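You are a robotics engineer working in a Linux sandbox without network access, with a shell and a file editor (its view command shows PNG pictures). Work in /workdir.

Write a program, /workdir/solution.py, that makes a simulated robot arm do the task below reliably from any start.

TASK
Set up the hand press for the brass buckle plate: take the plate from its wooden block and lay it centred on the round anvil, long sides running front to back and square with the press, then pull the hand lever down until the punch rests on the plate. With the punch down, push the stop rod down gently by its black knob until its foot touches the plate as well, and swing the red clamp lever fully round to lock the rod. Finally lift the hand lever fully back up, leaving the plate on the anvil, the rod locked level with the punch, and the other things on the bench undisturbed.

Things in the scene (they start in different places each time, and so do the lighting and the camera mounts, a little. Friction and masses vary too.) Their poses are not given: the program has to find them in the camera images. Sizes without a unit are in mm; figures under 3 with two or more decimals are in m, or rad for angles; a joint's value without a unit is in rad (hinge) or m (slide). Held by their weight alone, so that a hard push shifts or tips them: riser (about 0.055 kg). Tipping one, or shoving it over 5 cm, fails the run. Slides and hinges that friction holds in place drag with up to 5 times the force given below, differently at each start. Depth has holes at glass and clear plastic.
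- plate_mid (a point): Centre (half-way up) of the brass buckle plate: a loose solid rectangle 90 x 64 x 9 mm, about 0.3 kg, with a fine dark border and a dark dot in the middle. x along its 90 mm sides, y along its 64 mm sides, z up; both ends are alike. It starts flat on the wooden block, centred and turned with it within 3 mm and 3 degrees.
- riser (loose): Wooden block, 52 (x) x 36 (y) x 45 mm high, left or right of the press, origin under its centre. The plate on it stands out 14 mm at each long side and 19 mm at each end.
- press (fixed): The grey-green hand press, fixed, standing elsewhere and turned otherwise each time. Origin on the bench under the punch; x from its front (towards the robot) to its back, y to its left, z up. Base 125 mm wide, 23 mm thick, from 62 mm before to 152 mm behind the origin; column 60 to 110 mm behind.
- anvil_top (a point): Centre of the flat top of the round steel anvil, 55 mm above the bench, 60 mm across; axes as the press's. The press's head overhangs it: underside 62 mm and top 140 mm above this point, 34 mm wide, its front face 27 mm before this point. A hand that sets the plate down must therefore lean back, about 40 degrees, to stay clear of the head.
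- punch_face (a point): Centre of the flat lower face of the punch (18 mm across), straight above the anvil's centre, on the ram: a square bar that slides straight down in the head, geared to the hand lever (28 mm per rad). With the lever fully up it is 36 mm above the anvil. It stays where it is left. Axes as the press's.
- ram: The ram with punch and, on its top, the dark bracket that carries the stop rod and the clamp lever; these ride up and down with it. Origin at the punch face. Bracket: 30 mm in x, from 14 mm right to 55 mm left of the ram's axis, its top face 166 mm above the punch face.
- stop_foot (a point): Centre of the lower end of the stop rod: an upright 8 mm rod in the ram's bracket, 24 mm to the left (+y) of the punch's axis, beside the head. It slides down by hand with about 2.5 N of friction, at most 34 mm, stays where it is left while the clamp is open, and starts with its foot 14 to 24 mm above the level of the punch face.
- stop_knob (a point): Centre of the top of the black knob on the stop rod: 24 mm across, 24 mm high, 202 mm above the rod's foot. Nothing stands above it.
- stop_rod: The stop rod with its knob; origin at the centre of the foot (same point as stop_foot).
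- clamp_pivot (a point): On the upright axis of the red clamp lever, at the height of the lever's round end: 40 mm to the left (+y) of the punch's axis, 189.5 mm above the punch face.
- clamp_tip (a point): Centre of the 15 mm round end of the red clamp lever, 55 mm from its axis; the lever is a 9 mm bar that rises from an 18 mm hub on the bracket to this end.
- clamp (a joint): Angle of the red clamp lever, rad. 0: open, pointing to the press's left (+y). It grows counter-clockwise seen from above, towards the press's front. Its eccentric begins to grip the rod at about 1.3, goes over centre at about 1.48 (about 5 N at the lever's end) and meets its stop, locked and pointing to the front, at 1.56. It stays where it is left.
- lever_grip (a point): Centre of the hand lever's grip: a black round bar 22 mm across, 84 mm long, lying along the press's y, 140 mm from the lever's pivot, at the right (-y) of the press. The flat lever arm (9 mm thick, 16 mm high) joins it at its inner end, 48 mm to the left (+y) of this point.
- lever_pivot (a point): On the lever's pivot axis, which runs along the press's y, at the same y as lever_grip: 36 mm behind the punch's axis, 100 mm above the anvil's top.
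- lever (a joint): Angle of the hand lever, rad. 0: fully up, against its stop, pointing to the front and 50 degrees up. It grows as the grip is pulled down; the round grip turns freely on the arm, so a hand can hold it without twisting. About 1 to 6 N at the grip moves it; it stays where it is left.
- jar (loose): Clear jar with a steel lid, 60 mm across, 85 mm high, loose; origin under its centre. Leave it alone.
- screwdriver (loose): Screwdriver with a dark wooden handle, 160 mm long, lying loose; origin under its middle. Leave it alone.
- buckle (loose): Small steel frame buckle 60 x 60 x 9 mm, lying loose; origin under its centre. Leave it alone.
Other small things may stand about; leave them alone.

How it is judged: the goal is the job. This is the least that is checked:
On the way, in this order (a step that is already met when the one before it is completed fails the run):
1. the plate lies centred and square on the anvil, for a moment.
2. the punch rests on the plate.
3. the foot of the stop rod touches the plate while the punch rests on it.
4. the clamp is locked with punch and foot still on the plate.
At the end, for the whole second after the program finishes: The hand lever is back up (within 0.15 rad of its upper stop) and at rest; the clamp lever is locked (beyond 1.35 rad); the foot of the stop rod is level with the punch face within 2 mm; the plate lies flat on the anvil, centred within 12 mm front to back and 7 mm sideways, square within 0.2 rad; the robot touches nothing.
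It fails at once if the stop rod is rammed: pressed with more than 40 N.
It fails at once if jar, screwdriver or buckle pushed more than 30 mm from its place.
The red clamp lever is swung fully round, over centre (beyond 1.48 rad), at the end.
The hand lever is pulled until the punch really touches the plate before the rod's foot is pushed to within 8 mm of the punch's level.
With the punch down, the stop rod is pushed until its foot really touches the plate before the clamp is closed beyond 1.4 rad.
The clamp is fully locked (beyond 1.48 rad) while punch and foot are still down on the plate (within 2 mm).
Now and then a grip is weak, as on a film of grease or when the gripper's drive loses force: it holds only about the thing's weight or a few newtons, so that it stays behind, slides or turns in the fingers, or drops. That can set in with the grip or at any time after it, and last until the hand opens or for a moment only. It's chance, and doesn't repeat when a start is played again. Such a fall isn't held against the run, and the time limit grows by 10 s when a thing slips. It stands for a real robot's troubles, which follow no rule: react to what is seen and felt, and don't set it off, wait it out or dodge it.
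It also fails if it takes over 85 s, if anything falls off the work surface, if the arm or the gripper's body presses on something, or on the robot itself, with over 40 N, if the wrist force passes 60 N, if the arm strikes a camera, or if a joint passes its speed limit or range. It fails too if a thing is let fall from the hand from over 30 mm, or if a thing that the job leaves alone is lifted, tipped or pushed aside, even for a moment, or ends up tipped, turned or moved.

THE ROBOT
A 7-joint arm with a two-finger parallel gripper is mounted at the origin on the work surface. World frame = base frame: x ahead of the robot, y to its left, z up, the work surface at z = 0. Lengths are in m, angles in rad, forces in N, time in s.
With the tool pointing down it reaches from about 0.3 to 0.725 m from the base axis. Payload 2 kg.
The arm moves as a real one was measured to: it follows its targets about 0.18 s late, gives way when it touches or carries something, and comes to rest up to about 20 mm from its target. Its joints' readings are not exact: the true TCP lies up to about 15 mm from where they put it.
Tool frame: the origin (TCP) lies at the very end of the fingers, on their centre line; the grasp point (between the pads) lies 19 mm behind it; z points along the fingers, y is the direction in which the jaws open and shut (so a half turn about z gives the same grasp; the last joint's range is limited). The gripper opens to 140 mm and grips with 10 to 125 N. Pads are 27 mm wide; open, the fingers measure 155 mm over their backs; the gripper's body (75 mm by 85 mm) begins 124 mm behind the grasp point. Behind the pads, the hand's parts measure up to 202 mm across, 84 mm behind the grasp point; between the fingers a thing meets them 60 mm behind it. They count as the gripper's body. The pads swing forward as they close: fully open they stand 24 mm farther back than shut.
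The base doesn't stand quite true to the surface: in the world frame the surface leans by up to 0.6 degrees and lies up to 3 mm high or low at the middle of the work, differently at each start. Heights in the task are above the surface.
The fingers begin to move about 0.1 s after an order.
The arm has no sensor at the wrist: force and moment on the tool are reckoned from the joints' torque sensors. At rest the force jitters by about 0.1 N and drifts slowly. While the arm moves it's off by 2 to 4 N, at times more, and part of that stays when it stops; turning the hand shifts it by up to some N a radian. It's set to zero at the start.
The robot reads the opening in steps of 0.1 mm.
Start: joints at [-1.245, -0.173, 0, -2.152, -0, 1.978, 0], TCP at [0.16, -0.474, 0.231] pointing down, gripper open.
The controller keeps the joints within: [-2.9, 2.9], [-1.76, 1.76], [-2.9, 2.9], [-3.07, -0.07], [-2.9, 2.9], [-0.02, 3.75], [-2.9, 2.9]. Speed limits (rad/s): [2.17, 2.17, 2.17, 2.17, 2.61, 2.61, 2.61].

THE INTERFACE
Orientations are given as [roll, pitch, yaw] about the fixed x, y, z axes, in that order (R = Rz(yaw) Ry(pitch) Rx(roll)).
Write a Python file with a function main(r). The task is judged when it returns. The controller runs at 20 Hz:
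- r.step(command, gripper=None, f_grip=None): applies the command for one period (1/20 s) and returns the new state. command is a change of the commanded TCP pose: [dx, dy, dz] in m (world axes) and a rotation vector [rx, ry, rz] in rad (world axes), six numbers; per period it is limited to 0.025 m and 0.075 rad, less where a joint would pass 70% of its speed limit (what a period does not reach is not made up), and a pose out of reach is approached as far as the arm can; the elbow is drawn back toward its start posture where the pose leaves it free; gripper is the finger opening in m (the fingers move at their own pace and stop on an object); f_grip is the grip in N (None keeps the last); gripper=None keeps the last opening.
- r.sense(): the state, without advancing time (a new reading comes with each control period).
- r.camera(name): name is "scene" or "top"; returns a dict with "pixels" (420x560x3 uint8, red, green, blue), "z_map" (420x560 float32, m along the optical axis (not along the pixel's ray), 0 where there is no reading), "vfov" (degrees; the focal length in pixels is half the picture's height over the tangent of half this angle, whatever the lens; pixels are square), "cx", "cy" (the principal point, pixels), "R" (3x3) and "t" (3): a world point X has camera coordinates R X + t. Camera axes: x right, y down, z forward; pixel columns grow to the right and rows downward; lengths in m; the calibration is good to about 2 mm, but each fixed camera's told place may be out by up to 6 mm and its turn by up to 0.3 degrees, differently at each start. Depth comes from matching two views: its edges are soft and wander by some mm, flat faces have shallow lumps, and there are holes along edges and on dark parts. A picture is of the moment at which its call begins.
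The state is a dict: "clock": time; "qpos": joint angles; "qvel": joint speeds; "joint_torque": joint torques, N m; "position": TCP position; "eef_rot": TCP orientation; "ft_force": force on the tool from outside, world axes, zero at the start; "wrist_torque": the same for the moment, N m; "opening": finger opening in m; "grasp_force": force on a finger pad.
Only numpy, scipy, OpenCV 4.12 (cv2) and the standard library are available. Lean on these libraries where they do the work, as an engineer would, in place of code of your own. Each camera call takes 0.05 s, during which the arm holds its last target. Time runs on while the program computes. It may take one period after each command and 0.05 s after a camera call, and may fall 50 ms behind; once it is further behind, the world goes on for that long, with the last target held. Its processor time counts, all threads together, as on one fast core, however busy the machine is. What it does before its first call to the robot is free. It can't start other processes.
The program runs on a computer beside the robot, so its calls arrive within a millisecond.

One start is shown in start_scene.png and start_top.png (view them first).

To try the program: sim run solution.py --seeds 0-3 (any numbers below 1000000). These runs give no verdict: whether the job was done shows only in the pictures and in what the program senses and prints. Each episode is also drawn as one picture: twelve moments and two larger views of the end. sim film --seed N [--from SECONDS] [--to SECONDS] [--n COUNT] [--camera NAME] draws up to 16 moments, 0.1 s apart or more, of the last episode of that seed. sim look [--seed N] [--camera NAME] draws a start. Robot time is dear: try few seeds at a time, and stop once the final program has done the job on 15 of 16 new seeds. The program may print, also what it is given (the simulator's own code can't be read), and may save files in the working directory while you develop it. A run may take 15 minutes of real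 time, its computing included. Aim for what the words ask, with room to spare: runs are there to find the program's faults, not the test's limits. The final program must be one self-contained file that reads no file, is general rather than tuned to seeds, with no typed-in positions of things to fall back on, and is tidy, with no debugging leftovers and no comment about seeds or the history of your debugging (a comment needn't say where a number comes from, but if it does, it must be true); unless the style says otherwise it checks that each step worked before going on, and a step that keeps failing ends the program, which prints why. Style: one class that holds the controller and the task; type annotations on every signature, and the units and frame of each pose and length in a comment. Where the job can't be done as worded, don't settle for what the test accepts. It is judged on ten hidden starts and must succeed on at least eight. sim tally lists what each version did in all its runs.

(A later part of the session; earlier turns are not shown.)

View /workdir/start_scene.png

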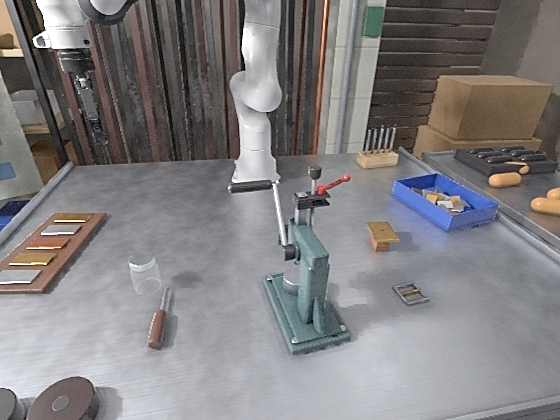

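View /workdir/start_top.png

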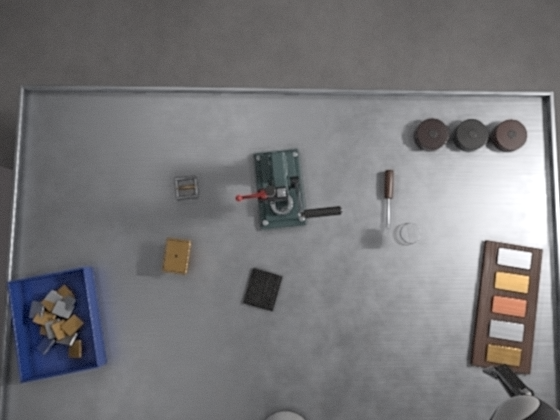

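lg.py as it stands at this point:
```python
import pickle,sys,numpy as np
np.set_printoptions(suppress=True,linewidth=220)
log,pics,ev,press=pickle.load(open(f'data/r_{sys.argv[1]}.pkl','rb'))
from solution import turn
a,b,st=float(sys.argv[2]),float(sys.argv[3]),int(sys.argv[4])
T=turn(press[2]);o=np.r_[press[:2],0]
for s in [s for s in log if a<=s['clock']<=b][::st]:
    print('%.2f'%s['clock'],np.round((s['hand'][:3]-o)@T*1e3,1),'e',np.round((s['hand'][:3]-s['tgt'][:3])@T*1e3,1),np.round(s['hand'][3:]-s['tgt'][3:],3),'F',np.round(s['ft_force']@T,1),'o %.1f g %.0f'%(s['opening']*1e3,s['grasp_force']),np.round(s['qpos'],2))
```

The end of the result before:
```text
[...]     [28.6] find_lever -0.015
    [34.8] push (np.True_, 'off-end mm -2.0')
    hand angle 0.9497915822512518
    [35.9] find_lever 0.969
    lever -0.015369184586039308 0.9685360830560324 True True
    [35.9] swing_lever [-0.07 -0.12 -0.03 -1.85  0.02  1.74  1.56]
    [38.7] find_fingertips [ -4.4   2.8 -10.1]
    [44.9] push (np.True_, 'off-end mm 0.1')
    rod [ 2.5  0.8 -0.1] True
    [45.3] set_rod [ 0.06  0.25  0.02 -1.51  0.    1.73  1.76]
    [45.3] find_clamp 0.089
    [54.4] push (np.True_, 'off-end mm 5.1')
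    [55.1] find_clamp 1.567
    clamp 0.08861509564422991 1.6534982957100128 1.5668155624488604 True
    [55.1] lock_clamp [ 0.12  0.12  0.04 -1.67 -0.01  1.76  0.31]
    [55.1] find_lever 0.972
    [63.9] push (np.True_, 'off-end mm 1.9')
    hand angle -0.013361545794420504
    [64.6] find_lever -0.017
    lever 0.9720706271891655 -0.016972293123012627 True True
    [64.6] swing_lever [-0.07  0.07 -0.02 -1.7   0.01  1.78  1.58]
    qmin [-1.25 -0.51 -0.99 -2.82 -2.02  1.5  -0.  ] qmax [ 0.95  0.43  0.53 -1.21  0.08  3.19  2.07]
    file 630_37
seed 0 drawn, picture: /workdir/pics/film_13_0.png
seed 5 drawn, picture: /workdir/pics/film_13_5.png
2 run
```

View /workdir/pics/film_13_5.png

```bash
cd /workdir; python3 lg.py 624_-26 5.5 20 4; python3 lg.py 624_-26 26 50 4
```

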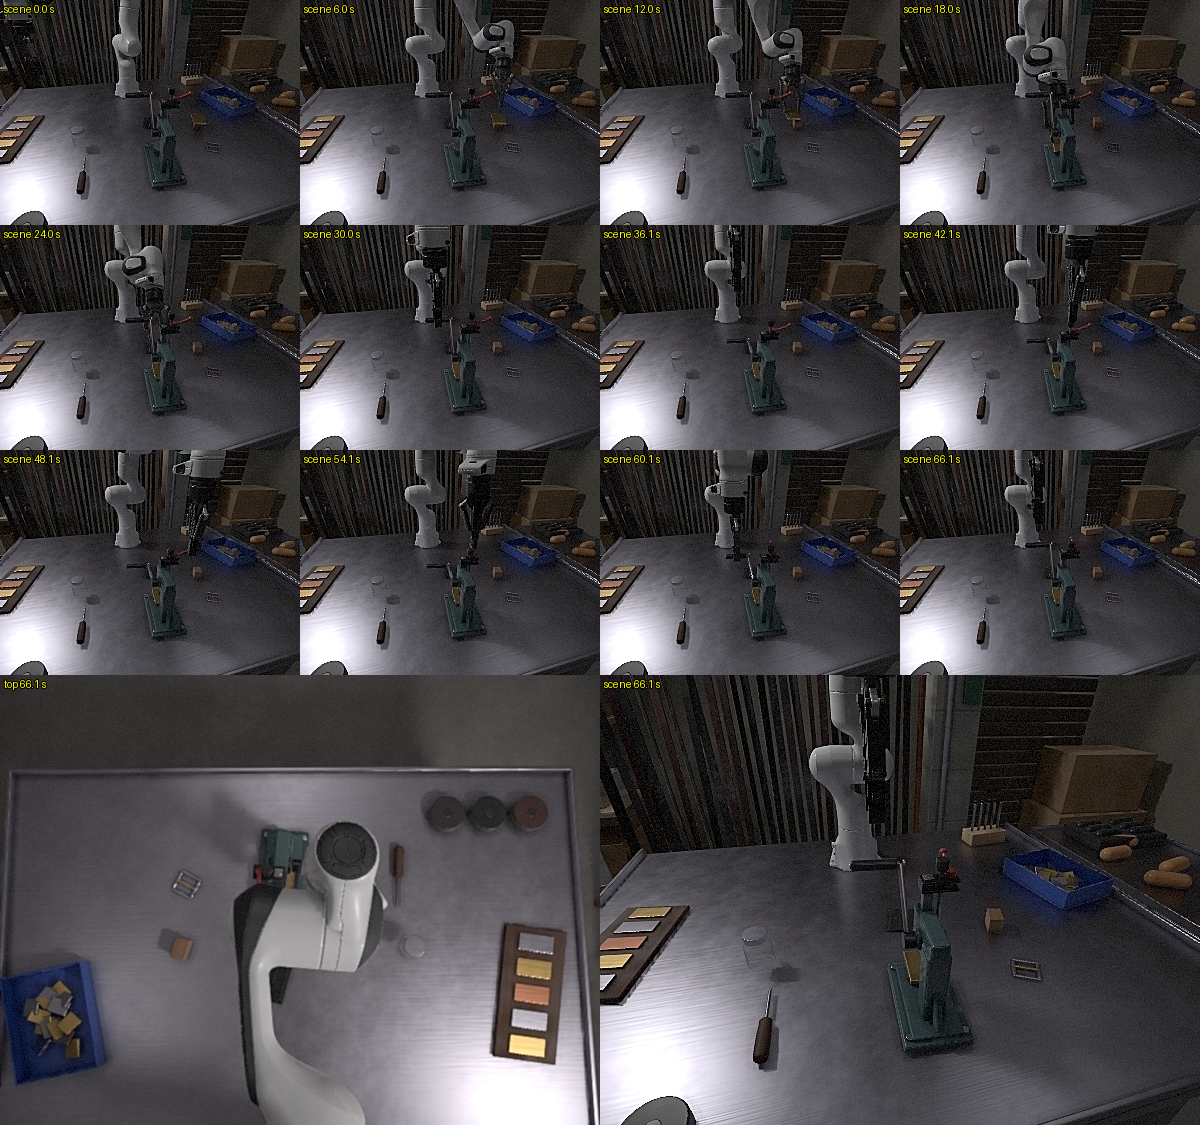

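```text
5.53 [ -74.9 -287.1  106.7] e [-1.   0.9  1.9] [0.001 0.002] F [-5.6 -4.5 -4. ] o 0.0 g 0 [-0.59 -0.04 -0.1  -2.49  1.06  2.61 -1.78]
5.88 [ -76.8 -279.4  102.6] e [-1.6  0.8  1.2] [-0.  0.] F [-5.5 -4.3 -3.8] o 0.0 g 0 [-0.59 -0.04 -0.1  -2.49  1.06  2.61 -1.78]
6.08 [ -76.3 -279.2  101.3] e [-4.5  1.5 13.6] [-0.01   0.002] F [-5.7 -4.  -3.3] o 47.3 g 0 [-0.6  -0.03 -0.1  -2.49  1.08  2.62 -1.78]
6.28 [ -75.1 -277.2   89.8] e [-8.8  4.1 24.5] [-0.029  0.003] F [-5.1 -3.7 -3.8] o 89.8 g 0 [-0.6   0.01 -0.08 -2.48  1.14  2.64 -1.83]
6.47 [ -71.7 -276.8   66.8] e [-10.2   5.2  21.1] [-0.019  0.001] F [-5.4 -3.5 -3. ] o 90.0 g 0 [-0.6   0.08 -0.07 -2.46  1.22  2.65 -1.92]
6.67 [ -65.4 -279.7   44. ] e [-5.3  2.5  4.2] [-0.01  -0.005] F [-5.6 -3.6 -3.6] o 90.0 g 0 [-0.61  0.15 -0.06 -2.42  1.26  2.66 -1.97]
6.88 [ -60.4 -282.9   34. ] e [-0.4 -0.7 -5.8] [-0.007 -0.01 ] F [-6.  -3.6 -4.2] o 90.0 g 0 [-0.62  0.17 -0.05 -2.4   1.27  2.66 -1.98]
7.08 [ -57.4 -284.4   35.7] e [ 2.7 -2.2 -4.1] [-0.005 -0.005] F [-6.2 -3.6 -3.7] o 90.0 g 0 [-0.63  0.17 -0.04 -2.39  1.27  2.67 -1.98]
7.28 [ -56.7 -284.4   36.1] e [ 3.3 -2.2 -3.8] [-0.003 -0.003] F [-6.1 -3.4 -4. ] o 90.0 g 0 [-0.63  0.17 -0.03 -2.39  1.28  2.67 -1.99]
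7.47 [ -56.4 -284.3   36.4] e [ 3.6 -2.1 -3.5] [-0.002 -0.002] F [-5.8 -3.6 -4.3] o 90.0 g 0 [-0.64  0.17 -0.03 -2.39  1.28  2.67 -1.99]
7.67 [ -55.6 -284.5   38.1] e [ 4.4 -2.3 -1.7] [-0.001  0.001] F [-5.5 -3.2 -4.1] o 90.0 g 0 [-0.64  0.17 -0.02 -2.39  1.28  2.67 -1.99]
7.88 [ -54.9 -284.7   40. ] e [ 5.2 -2.5  0.2] [0.    0.003] F [-5.  -2.9 -4.4] o 90.0 g 0 [-0.65  0.17 -0.02 -2.39  1.28  2.67 -1.99]
8.07 [ -56.3 -283.8   40.2] e [ 3.8 -1.6  0.4] [-0.     0.003] F [-4.6 -2.8 -4.1] o 90.0 g 0 [-0.65  0.16 -0.01 -2.4   1.28  2.67 -1.99]
8.28 [ -58.4 -282.7   39.9] e [ 1.7 -0.6  0.1] [-0.001  0.002] F [-4.8 -3.2 -3.8] o 90.0 g 0 [-0.65  0.16 -0.01 -2.41  1.28  2.67 -1.99]
8.47 [ -59.4 -282.2   40.1] e [ 0.7 -0.1  0.3] [-0.001  0.002] F [-4.8 -3.5 -3.3] o 90.0 g 0 [-0.66  0.15 -0.01 -2.41  1.28  2.67 -1.99]
8.68 [ -59.2 -283.2   41.3] e [ 0.8 -1.   1.5] [-0.001  0.002] F [-4.8 -4.2 -6.4] o 60.9 g 62 [-0.66  0.15 -0.   -2.41  1.28  2.67 -1.99]
8.88 [ -60.5 -283.    40.8] e [-0.4 -0.8 -4.7] [-0.002  0.001] F [-4.7 -4.2 -5.4] o 60.9 g 63 [-0.66  0.15 -0.   -2.41  1.28  2.67 -1.99]
9.07 [ -61.  -283.2   41.5] e [ -0.9  -1.1 -21.1] [ 0.01  -0.002] F [-5.5 -4.5 -8.3] o 60.9 g 62 [-0.66  0.15 -0.   -2.41  1.26  2.67 -1.98]
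9.28 [ -61.7 -285.8   50.5] e [ -1.7  -3.6 -24. ] [ 0.018 -0.015] F [-5.6 -4.3 -6.4] o 60.9 g 62 [-0.66  0.12 -0.   -2.42  1.19  2.67 -1.92]
9.47 [ -58.3 -288.1   69.4] e [ 2.5 -7.8 -5.5] [ 0.014 -0.008] F [-4.3 -5.  -6.9] o 60.9 g 62 [-0.66  0.08 -0.   -2.43  1.17  2.67 -1.88]
9.68 [ -60.6 -283.5   76.7] e [  3.3 -11.1   1.5] [0.015 0.   ] F [-5.  -6.3 -7. ] o 60.9 g 62 [-0.66  0.05  0.   -2.45  1.17  2.66 -1.87]
9.88 [ -67.2 -273.1   73.6] e [  1.8 -14.   -2.1] [ 0.018 -0.006] F [-4.6 -5.8 -7. ] o 60.9 g 62 [-0.66  0.04  0.01 -2.47  1.17  2.66 -1.85]
10.07 [ -72.6 -255.5   72.6] e [  3.3 -14.1  -3.8] [ 0.022 -0.005] F [-5.5 -5.3 -6.9] o 60.9 g 62 [-0.65  0.01  0.03 -2.51  1.19  2.67 -1.84]
10.28 [ -76.1 -236.7   75.2] e [  8.  -16.5  -1.9] [ 0.023 -0.   ] F [-4.1 -5.8 -7.1] o 60.9 g 62 [-0.62 -0.03  0.06 -2.55  1.25  2.72 -1.83]
10.47 [ -83.1 -214.7   77.2] e [ 10.3 -18.4  -0.9] [ 0.025 -0.002] F [-4.4 -3.5 -7.3] o 60.9 g 62 [-0.57 -0.08  0.08 -2.61  1.32  2.78 -1.81]
10.68 [ -93.5 -191.2   78.2] e [  9.8 -20.5  -0.8] [ 0.025 -0.004] F [-4.5 -4.4 -6.8] o 60.9 g 62 [-0.52 -0.13  0.11 -2.67  1.39  2.84 -1.79]
10.88 [-104.6 -167.1   79.2] e [  8.9 -22.9  -0.8] [ 0.024 -0.005] F [-5.6 -3.8 -6.3] o 60.9 g 62 [-0.47 -0.18  0.15 -2.72  1.47  2.9  -1.77]
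11.07 [-115.3 -141.1   80.4] e [  8.5 -23.3  -0.6] [ 0.024 -0.006] F [-5.4 -3.9 -8.2] o 60.9 g 62 [-0.41 -0.22  0.19 -2.76  1.55  2.96 -1.74]
11.28 [-125.8 -114.8   81.7] e [  7.8 -22.3  -0.3] [ 0.024 -0.005] F [-6.5 -4.7 -8.4] o 60.9 g 62 [-0.35 -0.25  0.24 -2.79  1.65  3.01 -1.72]
11.47 [-135.9  -89.9   82.8] e [  6.8 -21.   -0. ] [ 0.023 -0.004] F [-5.3 -3.7 -8.7] o 60.9 g 62 [-0.31 -0.27  0.3  -2.81  1.75  3.07 -1.7 ]
11.68 [-144.9  -67.3   83.7] e [  5.9 -19.    0.1] [ 0.02  -0.003] F [-5.  -3.9 -7.5] o 60.9 g 62 [-0.28 -0.29  0.38 -2.81  1.84  3.11 -1.69]
11.88 [-152.9  -47.    84. ] e [  4.5 -15.7  -0.2] [ 0.018 -0.003] F [-3.9 -3.5 -7.9] o 60.9 g 62 [-0.28 -0.29  0.46 -2.81  1.92  3.15 -1.66]
12.07 [-160.5  -27.6   84.1] e [ 1.7 -8.7 -0.6] [ 0.016 -0.005] F [-4.  -2.9 -8. ] o 60.9 g 62 [-0.29 -0.3   0.55 -2.81  1.96  3.18 -1.62]
12.28 [-164.2  -14.5   85.1] e [ 0.6 -2.5  0.1] [ 0.011 -0.004] F [-4.8 -2.8 -7.8] o 60.9 g 62 [-0.32 -0.31  0.63 -2.81  1.97  3.18 -1.57]
12.47 [-165.2  -11.4   85.8] e [-0.3 -0.7  0.9] [ 0.    -0.001] F [-4.7 -2.6 -7.3] o 60.9 g 62 [-0.36 -0.32  0.69 -2.82  1.97  3.18 -1.53]
12.68 [-165.3  -14.8   85.8] e [-6.5 -5.3  3.4] [0.008 0.   ] F [-4.4 -2.5 -7.3] o 60.9 g 62 [-0.42 -0.33  0.75 -2.82  1.97  3.18 -1.51]
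12.88 [-164.2  -18.7   82.1] e [-16.9 -11.6   4.5] [ 0.03  -0.003] F [-4.9 -2.8 -7.2] o 60.9 g 62 [-0.56 -0.33  0.9  -2.8   1.99  3.17 -1.51]
13.07 [-152.1  -13.3   79.7] e [-18.2  -9.1   7.6] [0.039 0.004] F [-3.6 -2.7 -6.8] o 60.9 g 62 [-0.76 -0.33  1.1  -2.75  2.03  3.15 -1.5 ]
13.28 [-134.3   -6.5   76.6] e [-12.4  -4.8   9.4] [0.033 0.009] F [-4.  -4.  -7.6] o 60.9 g 62 [-0.98 -0.33  1.31 -2.69  2.04  3.14 -1.46]
13.47 [-121.5    0.8   70.1] e [-6.8  1.   5.8] [0.001 0.004] F [-5.7 -2.9 -7.2] o 60.9 g 62 [-1.14 -0.35  1.46 -2.66  2.01  3.11 -1.38]
13.68 [-114.4    4.1   66.8] e [-0.4  4.1  2.8] [-0.018  0.   ] F [-5.3 -3.2 -7.5] o 60.9 g 62 [-1.19 -0.39  1.52 -2.66  1.96  3.07 -1.29]
13.88 [-109.9    6.7   69.1] e [4.1 6.7 5.1] [-0.014  0.009] F [-4.7 -2.5 -6.9] o 60.9 g 62 [-1.2  -0.46  1.54 -2.66  1.93  3.03 -1.23]
14.07 [-111.2    5.3   67.9] e [2.8 5.3 3.9] [-0.004  0.01 ] F [-5.  -2.3 -7.4] o 60.9 g 62 [-1.2  -0.51  1.55 -2.68  1.91  2.99 -1.18]
14.28 [-113.3    1.4   65.8] e [0.7 1.4 1.8] [0.002 0.007] F [-5.2 -2.5 -7. ] o 60.9 g 62 [-1.2  -0.56  1.56 -2.69  1.9   2.96 -1.15]
14.47 [-113.4   -0.9   65.1] e [ 0.6 -0.9  1.1] [0.003 0.005] F [-4.9 -2.8 -7. ] o 60.9 g 62 [-1.21 -0.58  1.56 -2.7   1.89  2.93 -1.13]
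14.68 [-113.2   -0.8   64.9] e [ 0.8 -0.8  0.9] [0.002 0.004] F [-4.9 -2.7 -7.3] o 60.9 g 62 [-1.21 -0.61  1.56 -2.7   1.88  2.91 -1.11]
15.03 [-113.3   -0.4   64.5] e [ 0.7 -0.4  0.5] [0.002 0.002] F [-5.  -2.9 -7.1] o 60.9 g 62 [-1.21 -0.63  1.56 -2.7   1.87  2.89 -1.09]
15.22 [-113.3   -0.9   64.4] e [-3.2 -1.2  0.5] [0.002 0.003] F [-5.2 -2.9 -6.5] o 60.9 g 62 [-1.21 -0.64  1.56 -2.7   1.87  2.88 -1.08]
15.43 [-112.8   -1.5   62. ] e [-17.6  -2.8  -1.7] [ 0.002 -0.004] F [-5.6 -3.4 -7.2] o 60.9 g 62 [-1.23 -0.65  1.57 -2.7   1.86  2.86 -1.07]
15.62 [-100.4   -1.5   60.5] e [-26.7  -4.3  -2.7] [ 0.    -0.007] F [-4.2 -2.9 -7.6] o 60.9 g 62 [-1.31 -0.67  1.62 -2.65  1.84  2.83 -1.07]
15.82 [-74.4   1.1  63. ] e [-24.5  -3.4   0.2] [-0.002 -0.001] F [-4.6 -2.6 -7.9] o 60.9 g 62 [-1.41 -0.7   1.67 -2.58  1.82  2.8  -1.06]
16.02 [-47.9   3.3  64.8] e [-19.2  -2.6   2.4] [-0.005  0.004] F [-4.2 -2.2 -7.2] o 60.9 g 62 [-1.51 -0.73  1.72 -2.51  1.8   2.77 -1.04]
16.23 [-27.4   5.2  64.4] e [-12.6  -1.8   2.2] [-0.004  0.004] F [-4.2 -2.2 -7.1] o 60.9 g 62 [-1.58 -0.76  1.75 -2.46  1.79  2.75 -1.03]
16.43 [-15.    6.3  63.2] e [-3.  -0.8  1.1] [-0.     0.004] F [-5.  -2.5 -7.1] o 60.9 g 62 [-1.61 -0.79  1.77 -2.43  1.78  2.73 -1.01]
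16.62 [-12.    6.4  62.2] e [-0.1 -0.7  0.1] [0.003 0.004] F [-4.9 -2.3 -7.3] o 60.9 g 62 [-1.62 -0.8   1.77 -2.43  1.78  2.72 -1.  ]
16.82 [-12.3   6.5  61. ] e [-0.4 -0.6  2.3] [0.004 0.001] F [-4.7 -2.4 -7.3] o 60.9 g 62 [-1.62 -0.81  1.77 -2.43  1.78  2.71 -1.  ]
17.02 [-13.5   7.2  58.2] e [-1.5  0.1  3.7] [ 0.008 -0.004] F [-4.6 -2.9 -6.9] o 60.9 g 62 [-1.62 -0.81  1.78 -2.43  1.78  2.7  -1.  ]
17.23 [-14.4   6.8  53.6] e [-2.4 -0.4  3.1] [ 0.003 -0.009] F [-4.5 -2.9 -6.9] o 60.9 g 62 [-1.63 -0.82  1.79 -2.43  1.79  2.7  -1.  ]
17.43 [-13.7   6.9  49.4] e [-1.7 -0.3  2.8] [-0.012 -0.007] F [-5.  -3.4 -5.2] o 60.9 g 63 [-1.64 -0.84  1.8  -2.42  1.82  2.69 -1.  ]
17.62 [-10.9   7.   48.5] e [ 1.1 -0.2  5.9] [-0.021  0.002] F [-5.5 -4.  -5.4] o 60.9 g 63 [-1.64 -0.86  1.8  -2.42  1.84  2.69 -1.  ]
17.82 [-8.6  6.8 48.1] e [0. 0. 0.] [0. 0.] F [-6.4 -3.6 -1.9] o 60.9 g 63 [-1.64 -0.88  1.8  -2.41  1.86  2.68 -1.02]
18.02 [-8.   7.2 46.4] e [ 0.6  0.4 -1.7] [0.005 0.   ] F [-4.4 -3.4 -3.8] o 89.7 g 0 [-1.64 -0.89  1.8  -2.41  1.87  2.67 -1.02]
18.23 [-7.7  6.3 45.4] e [ 4.  -0.5 -4.9] [ 0.008 -0.   ] F [-4.6 -3.5 -4.1] o 90.0 g 0 [-1.64 -0.9   1.8  -2.41  1.87  2.66 -1.02]
18.43 [-7.5  6.  47. ] e [ 24.6  -0.8 -17.7] [0.01  0.002] F [-3.7 -3.5 -4.7] o 90.0 g 0 [-1.63 -0.9   1.79 -2.42  1.87  2.66 -1.02]
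18.62 [-18.4   3.9  65.9] e [ 42.4  -2.9 -19.1] [0.029 0.017] F [-4.  -2.9 -4.9] o 90.0 g 0 [-1.51 -0.89  1.7  -2.49  1.83  2.66 -1.  ]
18.82 [-51.5  10.5  92. ] e [ 33.8   3.7 -10.3] [0.028 0.016] F [-4.8 -2.3 -3.4] o 90.0 g 0 [-1.31 -0.86  1.55 -2.6   1.73  2.67 -0.91]
19.02 [-86.4  15.8 105. ] e [ 7.2  9.  -3.1] [0.014 0.005] F [-4.1 -3.3 -3.2] o 90.0 g 0 [-1.15 -0.83  1.44 -2.69  1.66  2.69 -0.84]
19.23 [-100.2   10.   102.6] e [-6.7  3.2 -5.6] [ 0.006 -0.007] F [-3.6 -2.4 -3.7] o 90.0 g 0 [-1.13 -0.81  1.43 -2.71  1.64  2.71 -0.83]
19.43 [-100.2    4.1  101.9] e [-6.6 -2.8 -6.3] [ 0.002 -0.011] F [-4.1 -2.6 -4.2] o 90.0 g 0 [-1.13 -0.78  1.42 -2.71  1.62  2.73 -0.83]
19.62 [-98.9   1.4 102.9] e [-5.3 -5.4 -5.2] [-0.001 -0.011] F [-3.6 -2.  -3.9] o 90.0 g 0 [-1.13 -0.75  1.42 -2.71  1.61  2.76 -0.83]
19.82 [-95.8   2.9 105. ] e [-2.3 -3.9 -3.1] [-0.002 -0.007] F [-4.  -2.3 -3.6] o 90.0 g 0 [-1.13 -0.73  1.42 -2.7   1.6   2.78 -0.83]
26.02 [-50.2 -87.  268.5] e [ 2.8  1.  24.5] [-0.001 -0.003] F [ 2.7  0.2 -1.3] o 60.0 g 0 [-0.43  0.04  0.23 -1.83  0.    1.84  1.58]
26.23 [-56.1 -87.1 235.4] e [-3.1  0.9 -8.6] [-0.002 -0.003] F [ 2.5 -1.  -1.3] o 60.0 g 0 [-0.41  0.04  0.21 -1.87  0.    1.88  1.58]
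26.43 [-53.9 -87.9 240.2] e [-0.9  0.1 -3.9] [-0.003 -0.001] F [ 2.  -1.9 -0.8] o 60.0 g 0 [-0.4   0.03  0.2  -1.87  0.    1.88  1.58]
26.62 [-53.1 -88.2 248.1] e [-0.  -0.2  4.1] [-0.003  0.002] F [ 2.1 -2.1 -0.7] o 60.0 g 0 [-0.39  0.01  0.19 -1.87  0.    1.88  1.58]
26.82 [-53.4 -88.2 247.8] e [-0.4 -0.2  3.7] [-0.003  0.003] F [ 2.2 -2.3 -0.9] o 60.0 g 0 [-0.38  0.01  0.17 -1.88  0.    1.89  1.58]
27.02 [-54.2 -88.6 244.8] e [-1.1 -0.6  0.8] [-0.003  0.003] F [ 2.  -2.1 -1. ] o 60.0 g 0 [-0.36  0.01  0.16 -1.89  0.    1.89  1.58]
27.23 [-54.2 -88.7 244.2] e [-1.2 -0.7  0.2] [-0.003  0.003] F [ 2.  -1.7 -0.9] o 37.7 g 0 [-0.35  0.01  0.15 -1.89  0.    1.9   1.58]
27.43 [-53.8 -88.7 244.4] e [-0.8 -0.7  0.3] [-0.003  0.003] F [ 2.4 -1.8 -0.8] o 18.9 g 62 [-0.34  0.01  0.14 -1.89  0.    1.9   1.58]
27.62 [-54.3 -88.7 243.9] e [11.  -0.7 10.1] [-0.003  0.004] F [ 2.3 -1.7  1.9] o 18.9 g 62 [-0.33  0.    0.13 -1.9   0.    1.9   1.58]
27.82 [-61.7 -88.7 236.8] e [15.  -0.7 14.4] [-0.002  0.007] F [ 1.8 -1.5  1. ] o 18.9 g 62 [-0.33 -0.02  0.12 -1.95  0.    1.93  1.58]
28.02 [-72.4 -88.7 224.5] e [13.4 -0.7 15.4] [-0.001  0.01 ] F [ 1.8 -0.5  1.1] o 18.9 g 62 [-0.32 -0.05  0.12 -2.01  0.    1.97  1.58]
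28.23 [-82.1 -88.6 210. ] e [11.1 -0.6 15.5] [-0.     0.012] F [ 1.8 -0.1  0.5] o 18.9 g 62 [-0.31 -0.06  0.11 -2.07  0.    2.01  1.58]
28.43 [-89.8 -88.5 194.7] e [ 9.  -0.5 15.4] [0.001 0.013] F [2.9 0.7 1.3] o 18.9 g 62 [-0.3  -0.07  0.1  -2.13  0.    2.05  1.58]
28.62 [-95.5 -88.3 179. ] e [ 7.3 -0.3 15.3] [0.001 0.013] F [ 4.  1. -0.] o 18.9 g 62 [-0.29 -0.08  0.1  -2.17  0.    2.1   1.58]
28.82 [-99.  -88.1 163.9] e [ 6.  -0.1 16.2] [0.002 0.012] F [ 3.7  2.  -0.1] o 18.9 g 62 [-0.29 -0.08  0.09 -2.21  0.    2.14  1.58]
29.02 [-100.6  -87.9  150.9] e [ 4.9  0.1 17.8] [0.003 0.012] F [4.7 1.5 0.8] o 18.9 g 62 [-0.28 -0.08  0.09 -2.25  0.    2.19  1.58]
29.23 [-101.   -87.6  139.2] e [ 3.6  0.4 15.5] [0.003 0.01 ] F [4.4 0.  0.3] o 18.9 g 62 [-0.28 -0.06  0.08 -2.27  0.    2.23  1.58]
29.43 [-100.7  -87.5  129.9] e [ 2.8  0.5 11.3] [0.003 0.009] F [4.5 0.4 0.1] o 18.9 g 62 [-0.27 -0.05  0.08 -2.27  0.    2.24  1.58]
29.62 [-100.2  -87.4  124.6] e [2.5 0.6 9.9] [0.003 0.008] F [2.8 0.5 4.5] o 18.9 g 62 [-0.27 -0.04  0.07 -2.28  0.    2.25  1.58]
29.82 [-100.2  -87.4  124.2] e [ 2.1  0.6 13.5] [0.003 0.008] F [2.5 0.4 4.5] o 18.9 g 62 [-0.27 -0.04  0.07 -2.28  0.    2.25  1.58]
30.02 [-100.2  -87.4  124.1] e [ 1.8  0.6 17.4] [0.003 0.008] F [1.4 0.5 7.3] o 18.9 g 63 [-0.26 -0.04  0.07 -2.28  0.    2.25  1.58]
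30.23 [-100.1  -87.4  123.8] e [ 1.4  0.6 21.1] [0.003 0.008] F [ 0.5  0.3 10. ] o 18.9 g 63 [-0.26 -0.04  0.06 -2.28  0.    2.25  1.58]
30.43 [-100.1  -87.4  123.5] e [ 1.   0.6 24.8] [0.003 0.007] F [-0.3  0.3 12.5] o 18.9 g 63 [-0.25 -0.04  0.06 -2.28  0.    2.25  1.58]
30.62 [-100.   -87.4  123.4] e [ 1.4  0.6 21.1] [0.003 0.007] F [-0.8  0.1 13.5] o 18.9 g 63 [-0.25 -0.04  0.06 -2.28  0.    2.26  1.58]
30.82 [-100.   -87.4  123.5] e [ 2.   0.6 15.3] [0.003 0.007] F [ 0.   0.1 10.5] o 18.9 g 63 [-0.25 -0.04  0.05 -2.28  0.    2.26  1.58]
31.02 [-99.9 -87.4 123.6] e [2.6 0.6 9.5] [0.003 0.007] F [0.1 0.1 7.6] o 18.9 g 63 [-0.25 -0.04  0.05 -2.28  0.    2.26  1.58]
31.23 [-99.8 -87.4 123.9] e [3.3 0.6 3.7] [0.003 0.007] F [-0.4  0.1  5.2] o 18.9 g 62 [-0.24 -0.04  0.05 -2.28  0.    2.26  1.58]
31.43 [-99.8 -87.4 124.2] e [-0.   0.   0.2] [-0. -0.] F [ 2.  -0.3 -1.3] o 28.8 g 0 [-0.24 -0.04  0.05 -2.28  0.    2.26  1.58]
31.62 [-100.5  -89.1  123.6] e [-0.7 -1.7 -0.5] [-0.003 -0.   ] F [ 2.2 -0.8 -0.7] o 60.0 g 0 [-0.24 -0.04  0.04 -2.28  0.    2.26  1.58]
31.82 [-100.5  -89.8  123.6] e [ -0.7  -2.4 -24.2] [-0.005 -0.   ] F [ 2.7 -0.4 -2.2] o 60.0 g 0 [-0.24 -0.04  0.04 -2.28  0.    2.25  1.58]
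32.02 [-103.2  -88.4  142.4] e [ -3.3  -1.  -83.9] [-0.002  0.   ] F [ 2.7  0.3 -3.4] o 60.0 g 0 [-0.24 -0.07  0.04 -2.21  0.    2.13  1.58]
32.23 [-99.5 -87.8 224.5] e [  0.3  -0.4 -85.2] [-0.002  0.002] F [ 2.3 -0.  -0.3] o 60.0 g 0 [-0.23 -0.13  0.04 -2.03  0.    1.9   1.58]
32.52 [-100.6  -88.   321.9] e [ -0.8  -0.6 -23.1] [-0.004  0.003] F [ 1.8 -1.   1.4] o 60.0 g 0 [-0.23 -0.17  0.03 -1.82  0.    1.68  1.58]
32.73 [-100.6  -85.9  354.2] e [-36.1 -37.9   9.2] [0.    0.005] F [ 0.2 -3.  -0.1] o 25.1 g 0 [-0.22 -0.15  0.03 -1.8   0.    1.67  1.59]
32.92 [-70.1 -49.2 344.3] e [-60.  -61.9  -0.7] [0.007 0.006] F [ 0.9 -2.1 -0.3] o 0.0 g 0 [-0.17 -0.    0.07 -1.65  0.    1.66  1.67]
33.12 [-20.6  15.6 340. ] e [-20.6  -8.4  -5. ] [ 0.012 -0.005] F [ 3.1  3.2 -0. ] o 0.0 g 0 [-0.11  0.2   0.1  -1.4  -0.01  1.6   1.76]
33.33 [  3.6  30.5 331.2] e [  3.6   6.5 -13.8] [ 0.011 -0.005] F [ 4.1  0.6 -1.5] o 0.0 g 0 [-0.1   0.29  0.09 -1.29 -0.01  1.56  1.77]
33.52 [  8.4  22.4 338.5] e [ 8.4 -1.6 -6.5] [-0.003 -0.003] F [ 2.4  0.1 -0.7] o 0.0 g 0 [-0.1   0.29  0.08 -1.26 -0.01  1.54  1.77]
33.73 [  8.   21.6 347.2] e [ 8.  -2.4  2.2] [-0.004 -0.004] F [ 2.3  0.1 -0.8] o 0.0 g 0 [-0.1   0.28  0.08 -1.26 -0.01  1.54  1.77]
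33.92 [  7.2  22.9 350.1] e [ 7.2 -1.1  5.1] [-0.002 -0.004] F [ 2.4 -0.3 -0.3] o 0.0 g 0 [-0.1   0.28  0.08 -1.26 -0.01  1.54  1.77]
34.12 [  4.2  24.7 347.9] e [4.2 0.7 2.9] [ 0.002 -0.002] F [ 2.5 -0.4 -0.7] o 0.0 g 0 [-0.09  0.27  0.08 -1.28 -0.01  1.54  1.77]
34.33 [ -0.1  24.2 345.8] e [-0.1  0.2  0.8] [0.002 0.001] F [ 2.6 -0.3 -1.1] o 0.0 g 0 [-0.09  0.26  0.08 -1.29 -0.01  1.54  1.77]
34.52 [ -3.2  22.8 345.8] e [-3.2 -1.2  0.8] [0.001 0.004] F [ 3.  -0.6 -0.2] o 0.0 g 0 [-0.08  0.25  0.07 -1.3  -0.01  1.54  1.77]
34.73 [ -5.   22.  346.1] e [-5.  -2.   1.1] [0.    0.005] F [ 2.9 -0.2 -0.1] o 0.0 g 0 [-0.08  0.25  0.07 -1.31 -0.01  1.54  1.77]
34.92 [ -3.6  22.2 345.6] e [-3.6 -1.8  0.6] [0.    0.006] F [ 3.4 -0.6 -0.2] o 0.0 g 0 [-0.08  0.25  0.06 -1.31 -0.01  1.55  1.77]
35.27 [ -2.5  19.6 342.5] e [-1.4 -1.6  1.2] [-0.     0.006] F [ 2.6 -0.4 -0.6] o 0.0 g 0 [-0.07  0.25  0.06 -1.31 -0.01  1.56  1.77]
35.48 [ -0.5  20.  339.3] e [-0.1 -2.8 22.6] [-0.     0.005] F [ 2.4 -1.1  0.2] o 0.0 g 0 [-0.07  0.24  0.06 -1.34 -0.01  1.59  1.77]
35.67 [  3.1  22.1 316.5] e [ 3.1 -1.9 18.5] [0.003 0.005] F [ 3.3 -0.8 -1.4] o 0.0 g 0 [-0.07  0.24  0.05 -1.41 -0.01  1.66  1.77]
35.88 [  0.9  22.7 294.4] e [ 0.9 -1.3 -3.6] [0.004 0.008] F [ 1.2 -1.5 -1.3] o 0.0 g 0 [-0.06  0.24  0.05 -1.45 -0.01  1.68  1.77]
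36.08 [ -0.8  21.6 295.5] e [-0.8 -2.4 -2.5] [0.003 0.009] F [ 1.9 -1.2  0.4] o 0.0 g 0 [-0.06  0.23  0.05 -1.46 -0.01  1.68  1.77]
36.27 [ -1.6  21.5 301.3] e [-1.6 -2.5  3.3] [0.001 0.007] F [ 2.5 -0.5  0.5] o 0.0 g 0 [-0.06  0.22  0.05 -1.46 -0.01  1.68  1.77]
36.48 [ -2.3  22.4 301. ] e [-2.3 -1.6  3. ] [0.001 0.004] F [ 2.4 -0.4 -0.1] o 0.0 g 0 [-0.06  0.22  0.04 -1.47 -0.01  1.69  1.77]
36.67 [ -2.7  22.8 299.1] e [-2.7 -1.2  1.1] [0.    0.002] F [ 2.1 -0.5  0.2] o 0.0 g 0 [-0.06  0.22  0.04 -1.47 -0.01  1.69  1.77]
36.88 [ -2.7  23.1 298.9] e [-2.7 -0.9  0.9] [-0.001  0.001] F [ 1.8 -0.7  0.2] o 0.0 g 0 [-0.06  0.22  0.04 -1.47 -0.    1.69  1.77]
37.08 [ -2.6  23.3 299. ] e [-2.6 -0.7  1. ] [-0.001  0.001] F [ 2.1 -0.5  0.2] o 0.0 g 0 [-0.06  0.22  0.04 -1.47 -0.    1.69  1.77]
37.27 [ -2.6  23.4 299. ] e [-2.6 -0.6  1. ] [-0.001  0.   ] F [ 2.  -0.7  0.3] o 0.0 g 0 [-0.05  0.22  0.04 -1.47 -0.    1.69  1.77]
37.48 [ -2.5  23.5 298.8] e [-2.5 -0.5  0.8] [-0.001  0.   ] F [ 2.4 -0.6  0.3] o 0.0 g 0 [-0.05  0.22  0.04 -1.47 -0.    1.69  1.77]
37.67 [ -2.2  23.6 297.9] e [-2.2 -0.4 -0.1] [-0.001  0.   ] F [ 2.2 -1.   0.4] o 0.0 g 0 [-0.05  0.22  0.04 -1.47 -0.    1.69  1.77]
37.88 [ -1.4  23.8 296.5] e [-1.4 -0.2  4.5] [-0.002  0.   ] F [ 2.1 -1.   0.7] o 0.0 g 0 [-0.05  0.22  0.03 -1.47 -0.    1.7   1.77]
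38.08 [  1.1  24.4 292.6] e [1.1 0.4 6.6] [-0.002 -0.   ] F [ 1.6 -0.4  0.2] o 0.0 g 0 [-0.05  0.23  0.03 -1.48 -0.    1.71  1.77]
38.27 [  2.2  24.6 286. ] e [2.2 0.6 6. ] [-0.002 -0.   ] F [ 3.1 -1.3  1.1] o -0.0 g 1 [-0.05  0.23  0.03 -1.49 -0.    1.72  1.77]
38.48 [  2.3  24.6 281.5] e [2.3 0.6 7.5] [-0.002 -0.   ] F [ 3.1 -1.2  1.7] o -0.0 g 1 [-0.05  0.23  0.03 -1.5  -0.    1.73  1.77]
38.67 [  2.4  24.7 275.3] e [2.4 0.7 6.6] [-0.002 -0.   ] F [ 2.4 -0.3  1. ] o -0.0 g 1 [-0.05  0.23  0.03 -1.52 -0.    1.75  1.77]
38.88 [  2.5  24.7 269.2] e [2.5 0.7 4.5] [-0.002  0.   ] F [ 2.9 -0.7  0.9] o -0.0 g 1 [-0.05  0.23  0.03 -1.53 -0.    1.76  1.77]
39.08 [  2.5  24.8 266. ] e [2.5 0.8 5.2] [-0.002 -0.   ] F [ 2.6 -0.1  3.4] o -0.0 g 2 [-0.05  0.23  0.03 -1.54 -0.    1.77  1.77]
39.27 [  2.5  24.8 265.9] e [2.5 0.8 9.1] [-0.002 -0.001] F [2.5 0.  5.2] o -0.0 g 3 [-0.05  0.22  0.03 -1.55  0.    1.78  1.77]
39.48 [  2.4  24.8 265.8] e [ 2.4  0.8 13.1] [-0.002 -0.002] F [2.7 0.3 7.2] o -0.0 g 4 [-0.05  0.22  0.03 -1.56  0.    1.79  1.77]
39.67 [  2.4  24.8 265.7] e [ 2.4  0.8 17. ] [-0.002 -0.002] F [2.8 0.4 9.2] o -0.0 g 5 [-0.04  0.21  0.03 -1.56  0.    1.79  1.77]
39.88 [  2.3  24.8 265.6] e [ 2.3  0.8 20.9] [-0.002 -0.003] F [ 2.7  0.5 11.1] o -0.0 g 6 [-0.04  0.21  0.03 -1.56  0.    1.79  1.77]
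40.08 [  2.3  24.8 265.5] e [ 2.3  0.8 24.8] [-0.002 -0.003] F [ 2.5  0.4 13.1] o -0.0 g 7 [-0.04  0.21  0.03 -1.56  0.    1.79  1.77]
40.27 [  2.2  24.7 265.4] e [ 2.2  0.7 28.7] [-0.002 -0.003] F [ 3.   0.4 14.9] o -0.0 g 8 [-0.04  0.21  0.03 -1.57  0.    1.79  1.77]
40.48 [  2.2  24.7 265.4] e [ 2.2  0.7 27.6] [-0.003 -0.002] F [ 2.8  0.4 15.3] o -0.0 g 8 [-0.04  0.21  0.03 -1.57  0.    1.79  1.77]
40.67 [  2.2  24.7 265.5] e [ 2.2  0.7 21.7] [-0.003 -0.003] F [ 3.2  0.7 12.6] o -0.0 g 7 [-0.04  0.21  0.02 -1.57  0.    1.79  1.77]
40.88 [  2.2  24.7 265.6] e [ 2.2  0.7 15.8] [-0.003 -0.003] F [ 3.3  0.9 10.5] o -0.0 g 5 [-0.04  0.21  0.02 -1.57  0.    1.79  1.77]
41.08 [  2.2  24.7 265.7] e [2.2 0.7 9.9] [-0.003 -0.003] F [3.9 0.9 7.9] o -0.0 g 4 [-0.04  0.21  0.02 -1.57  0.    1.79  1.77]
41.27 [  2.3  24.8 265.8] e [0. 0. 0.] [0. 0.] F [3.8 0.9 5.4] o -0.0 g 3 [-0.04  0.21  0.02 -1.56  0.    1.79  1.77]
41.48 [  1.5  24.6 266.1] e [  0.8   0.3 -21.4] [-0.002 -0.002] F [ 3.   0.8 -1.6] o 0.0 g 0 [-0.04  0.21  0.02 -1.56  0.    1.78  1.77]
41.77 [ -7.5  21.9 286.3] e [ -7.7  -4.3 -11.7] [-0.009  0.003] F [ 2.1 -0.  -0.5] o 0.0 g 0 [-0.04  0.21  0.02 -1.5   0.    1.7   1.77]
41.98 [ -4.9  27.4 294.1] e [ -9.1 -34.9  -3.9] [-0.07   0.001] F [ 2.4 -2.3 -0.9] o 0.0 g 0 [-0.03  0.22  0.02 -1.48  0.    1.69  1.77]
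42.17 [ -2.3  63.8 295.2] e [-10.  -30.2  -2.8] [-0.07  -0.004] F [ 2.9 -0.  -1.5] o 0.0 g 0 [ 0.02  0.27  0.04 -1.41  0.    1.67  1.76]
42.38 [  2.  101.5 293.6] e [-5.7  7.   5.5] [-0.016 -0.01 ] F [1.7 0.5 0.2] o 0.0 g 0 [ 0.05  0.32  0.05 -1.35  0.    1.66  1.76]
42.58 [  5.3 100.5 284. ] e [-2.4  6.  24.2] [-0.004 -0.008] F [ 1.5 -1.1  1. ] o 0.0 g 0 [ 0.05  0.34  0.05 -1.35  0.    1.66  1.74]
42.77 [  9.8  94.8 262.3] e [ 2.1  0.3 20.7] [-0.003 -0.006] F [ 3.2 -0.1 -1. ] o 0.0 g 0 [ 0.04  0.34  0.04 -1.4   0.    1.73  1.73]
42.98 [ 10.6  94.1 240.9] e [ 2.9 -0.5 -0.6] [-0.003 -0.004] F [ 1.8 -0.1 -1. ] o 0.0 g 0 [ 0.04  0.34  0.04 -1.45 -0.    1.77  1.73]
43.17 [ 11.3  94.  237.4] e [ 3.6 -0.6 -4.1] [-0.002 -0.003] F [ 2.4 -0.3 -0.4] o 0.0 g 0 [ 0.04  0.33  0.04 -1.46 -0.    1.78  1.73]
43.38 [ 10.   94.5 241.6] e [ 2.3 -0.1  0.1] [ 0.    -0.003] F [ 1.6  0.5 -0.8] o 0.0 g 0 [ 0.05  0.32  0.04 -1.47 -0.    1.79  1.73]
43.58 [  7.7  94.9 243.8] e [-0.1  0.4  2.3] [ 0.003 -0.002] F [ 1.3  0.5 -0.5] o 0.0 g 0 [ 0.05  0.31  0.04 -1.48 -0.    1.79  1.73]
43.77 [  6.8  94.9 242.5] e [-1.   0.4  1. ] [ 0.003 -0.001] F [ 1.4  0.6 -0.4] o 0.0 g 0 [ 0.05  0.31  0.04 -1.49 -0.01  1.8   1.73]
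43.98 [  6.2  94.9 240.7] e [ 6.4 -0.6 -0.8] [-0.011 -0.001] F [ 1.8 -0.1 -0.5] o 0.0 g 0 [ 0.05  0.3   0.04 -1.5  -0.01  1.8   1.73]
44.17 [  0.9  96.1 240.2] e [ 9.1  0.7 -1.3] [-0.067  0.   ] F [ 1.8  0.5 -0.9] o 0.0 g 0 [ 0.05  0.28  0.04 -1.53 -0.01  1.81  1.7 ]
44.38 [ -6.   95.5 241.8] e [10.2  1.7  0.3] [-0.115  0.001] F [ 2.5  1.8 -3.1] o -0.0 g 1 [ 0.06  0.25  0.04 -1.57 -0.01  1.83  1.6 ]
44.58 [ -8.7  95.5 241.9] e [15.4  3.3  0.4] [-0.054  0.002] F [ 2.1  2.3 -1.9] o -0.0 g 1 [ 0.06  0.23  0.04 -1.6  -0.01  1.85  1.52]
44.77 [-16.4  93.1 241.8] e [15.   4.7  0.3] [-0.118  0.004] F [ 2.   0.7 -2.2] o -0.0 g 1 [ 0.06  0.21  0.04 -1.63 -0.01  1.85  1.43]
44.98 [-23.4  90.  241.7] e [14.8  6.5  0.2] [-0.125  0.005] F [ 2.4  1.5 -2.6] o -0.0 g 1 [ 0.05  0.19  0.04 -1.66 -0.01  1.85  1.29]
45.17 [-30.4  85.4 241.6] e [13.7  8.   0.1] [-0.138  0.005] F [ 0.8  0.9 -2.2] o -0.0 g 1 [ 0.05  0.17  0.04 -1.69 -0.01  1.85  1.15]
45.38 [-36.8  79.8 241.5] e [12.1  9.3  0. ] [-0.146  0.004] F [-0.8  1.3 -2.3] o -0.0 g 1 [ 0.04  0.14  0.04 -1.72 -0.    1.86  0.99]
45.58 [-42.2  73.7 241.5] e [10.5 10.7  0. ] [-0.144  0.001] F [-1.3  0.9 -2. ] o -0.0 g 1 [ 0.03  0.12  0.04 -1.74  0.    1.86  0.83]
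45.77 [-46.5  66.9 241.5] e [ 8.4 11.1 -0. ] [-0.143 -0.002] F [-1.9  1.  -1.5] o -0.0 g 1 [ 0.03  0.11  0.04 -1.77  0.    1.87  0.67]
45.98 [-49.5  60.9 241.5] e [ 5.8  9.9 -0. ] [-0.131 -0.002] F [-2.1  1.1 -2.9] o -0.0 g 1 [ 0.02  0.09  0.03 -1.78  0.01  1.87  0.51]
46.17 [-51.3  57.2 241.5] e [ 4.6 10.3 -0. ] [-0.091 -0.002] F [-2.2  0.5 -1.8] o -0.0 g 2 [ 0.02  0.08  0.03 -1.79  0.01  1.88  0.39]
46.38 [-52.1  56.5 241.5] e [ 4.7 13.5  0. ] [-0.036 -0.001] F [-2.   1.2 -2.2] o -0.0 g 2 [ 0.02  0.08  0.03 -1.8   0.01  1.88  0.31]
46.58 [-52.3  56.3 241.6] e [ 5.5 17.2  0.1] [-0.011  0.002] F [-1.7  2.2 -2.8] o -0.0 g 2 [ 0.02  0.08  0.03 -1.81  0.01  1.89  0.29]
46.77 [-52.4  56.1 241.6] e [ 6.5 20.8  0.1] [-0.004  0.005] F [-1.4  3.1 -3. ] o -0.0 g 3 [ 0.02  0.07  0.03 -1.81  0.01  1.89  0.28]
46.98 [-52.5  55.9 241.6] e [ 7.5 24.5  0.1] [-0.003  0.005] F [-0.9  4.6 -3.1] o -0.0 g 4 [ 0.02  0.07  0.03 -1.81  0.01  1.89  0.27]
47.17 [-52.5  55.6 241.6] e [ 8.4 28.1  0.1] [-0.003  0.006] F [-0.5  5.7 -2.8] o -0.0 g 4 [ 0.02  0.07  0.03 -1.81  0.02  1.89  0.27]
47.38 [-52.6  55.4 241.6] e [ 9.3 31.8  0.1] [-0.003  0.006] F [-0.2  6.9 -3.2] o -0.0 g 5 [ 0.02  0.07  0.03 -1.81  0.02  1.89  0.26]
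47.58 [-52.7  55.2 241.6] e [10.2 35.5  0.1] [-0.002  0.007] F [ 0.9  7.7 -3.5] o -0.0 g 5 [ 0.02  0.07  0.03 -1.82  0.02  1.9   0.26]
47.77 [-52.8  55.1 241.6] e [11.  39.2  0.1] [-0.002  0.01 ] F [ 1.7  8.1 -4. ] o -0.0 g 6 [ 0.02  0.06  0.03 -1.82  0.02  1.9   0.26]
47.98 [-53.   54.9 241.6] e [11.8 43.   0.1] [-0.002  0.012] F [ 3.6  9.1 -4.7] o -0.0 g 6 [ 0.02  0.06  0.03 -1.83  0.02  1.9   0.25]
48.17 [-53.1  54.8 241.6] e [12.6 46.8  0.1] [-0.002  0.015] F [ 5.4  9.6 -5.1] o -0.0 g 6 [ 0.02  0.06  0.03 -1.83  0.02  1.91  0.25]
48.38 [-53.3  54.7 241.6] e [13.3 50.6  0.1] [-0.002  0.018] F [ 7.1 10.  -5.4] o -0.0 g 6 [ 0.02  0.05  0.03 -1.84  0.02  1.91  0.25]
48.58 [-53.6  54.7 241.6] e [13.9 54.4  0.1] [-0.002  0.02 ] F [ 8.2 10.4 -5.8] o -0.1 g 7 [ 0.02  0.05  0.03 -1.84  0.02  1.92  0.24]
48.77 [-55.   54.3 242. ] e [12.9 58.1  0.5] [-0.009  0.021] F [10.3 12.4 -6.4] o -0.1 g 7 [ 0.02  0.04  0.03 -1.85  0.02  1.92  0.24]
48.98 [-57.4  54.2 242.4] e [10.8 62.   0.9] [-0.009  0.021] F [ 9.  12.7 -5.1] o -0.1 g 7 [ 0.02  0.04  0.03 -1.86  0.02  1.92  0.23]
49.17 [-60.9  54.1 242.9] e [ 7.2 66.   1.4] [-0.012  0.02 ] F [ 8.9 13.  -4.4] o -0.1 g 7 [ 0.02  0.03  0.03 -1.87  0.02  1.92  0.22]
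49.38 [-64.2  53.7 243.2] e [ 3.4 67.3  1.7] [-0.008  0.02 ] F [ 9.9 13.1 -3.3] o -0.1 g 8 [ 0.02  0.02  0.03 -1.88  0.02  1.92  0.2 ]
49.58 [-66.1  53.8 243.3] e [ 0.3 61.5  1.8] [0.002 0.019] F [ 7.4 10.7 -2.5] o -0.1 g 6 [ 0.02  0.02  0.03 -1.88  0.01  1.92  0.2 ]
49.77 [-86.3  41.3 241. ] e [-14.  -10.5  -1.6] [ 0.01  -0.033] F [-6.6 -3.7 -0.2] o -0.0 g 0 [ 0.03 -0.    0.02 -1.89 -0.02  1.83  0.2 ]
49.98 [-102.5   19.6  240. ] e [-48.4 -36.5  -1.6] [ 0.066 -0.07 ] F [-5.8 -5.1  0.4] o 0.0 g 0 [ 0.02 -0.01  0.01 -1.9  -0.03  1.81  0.22]
```

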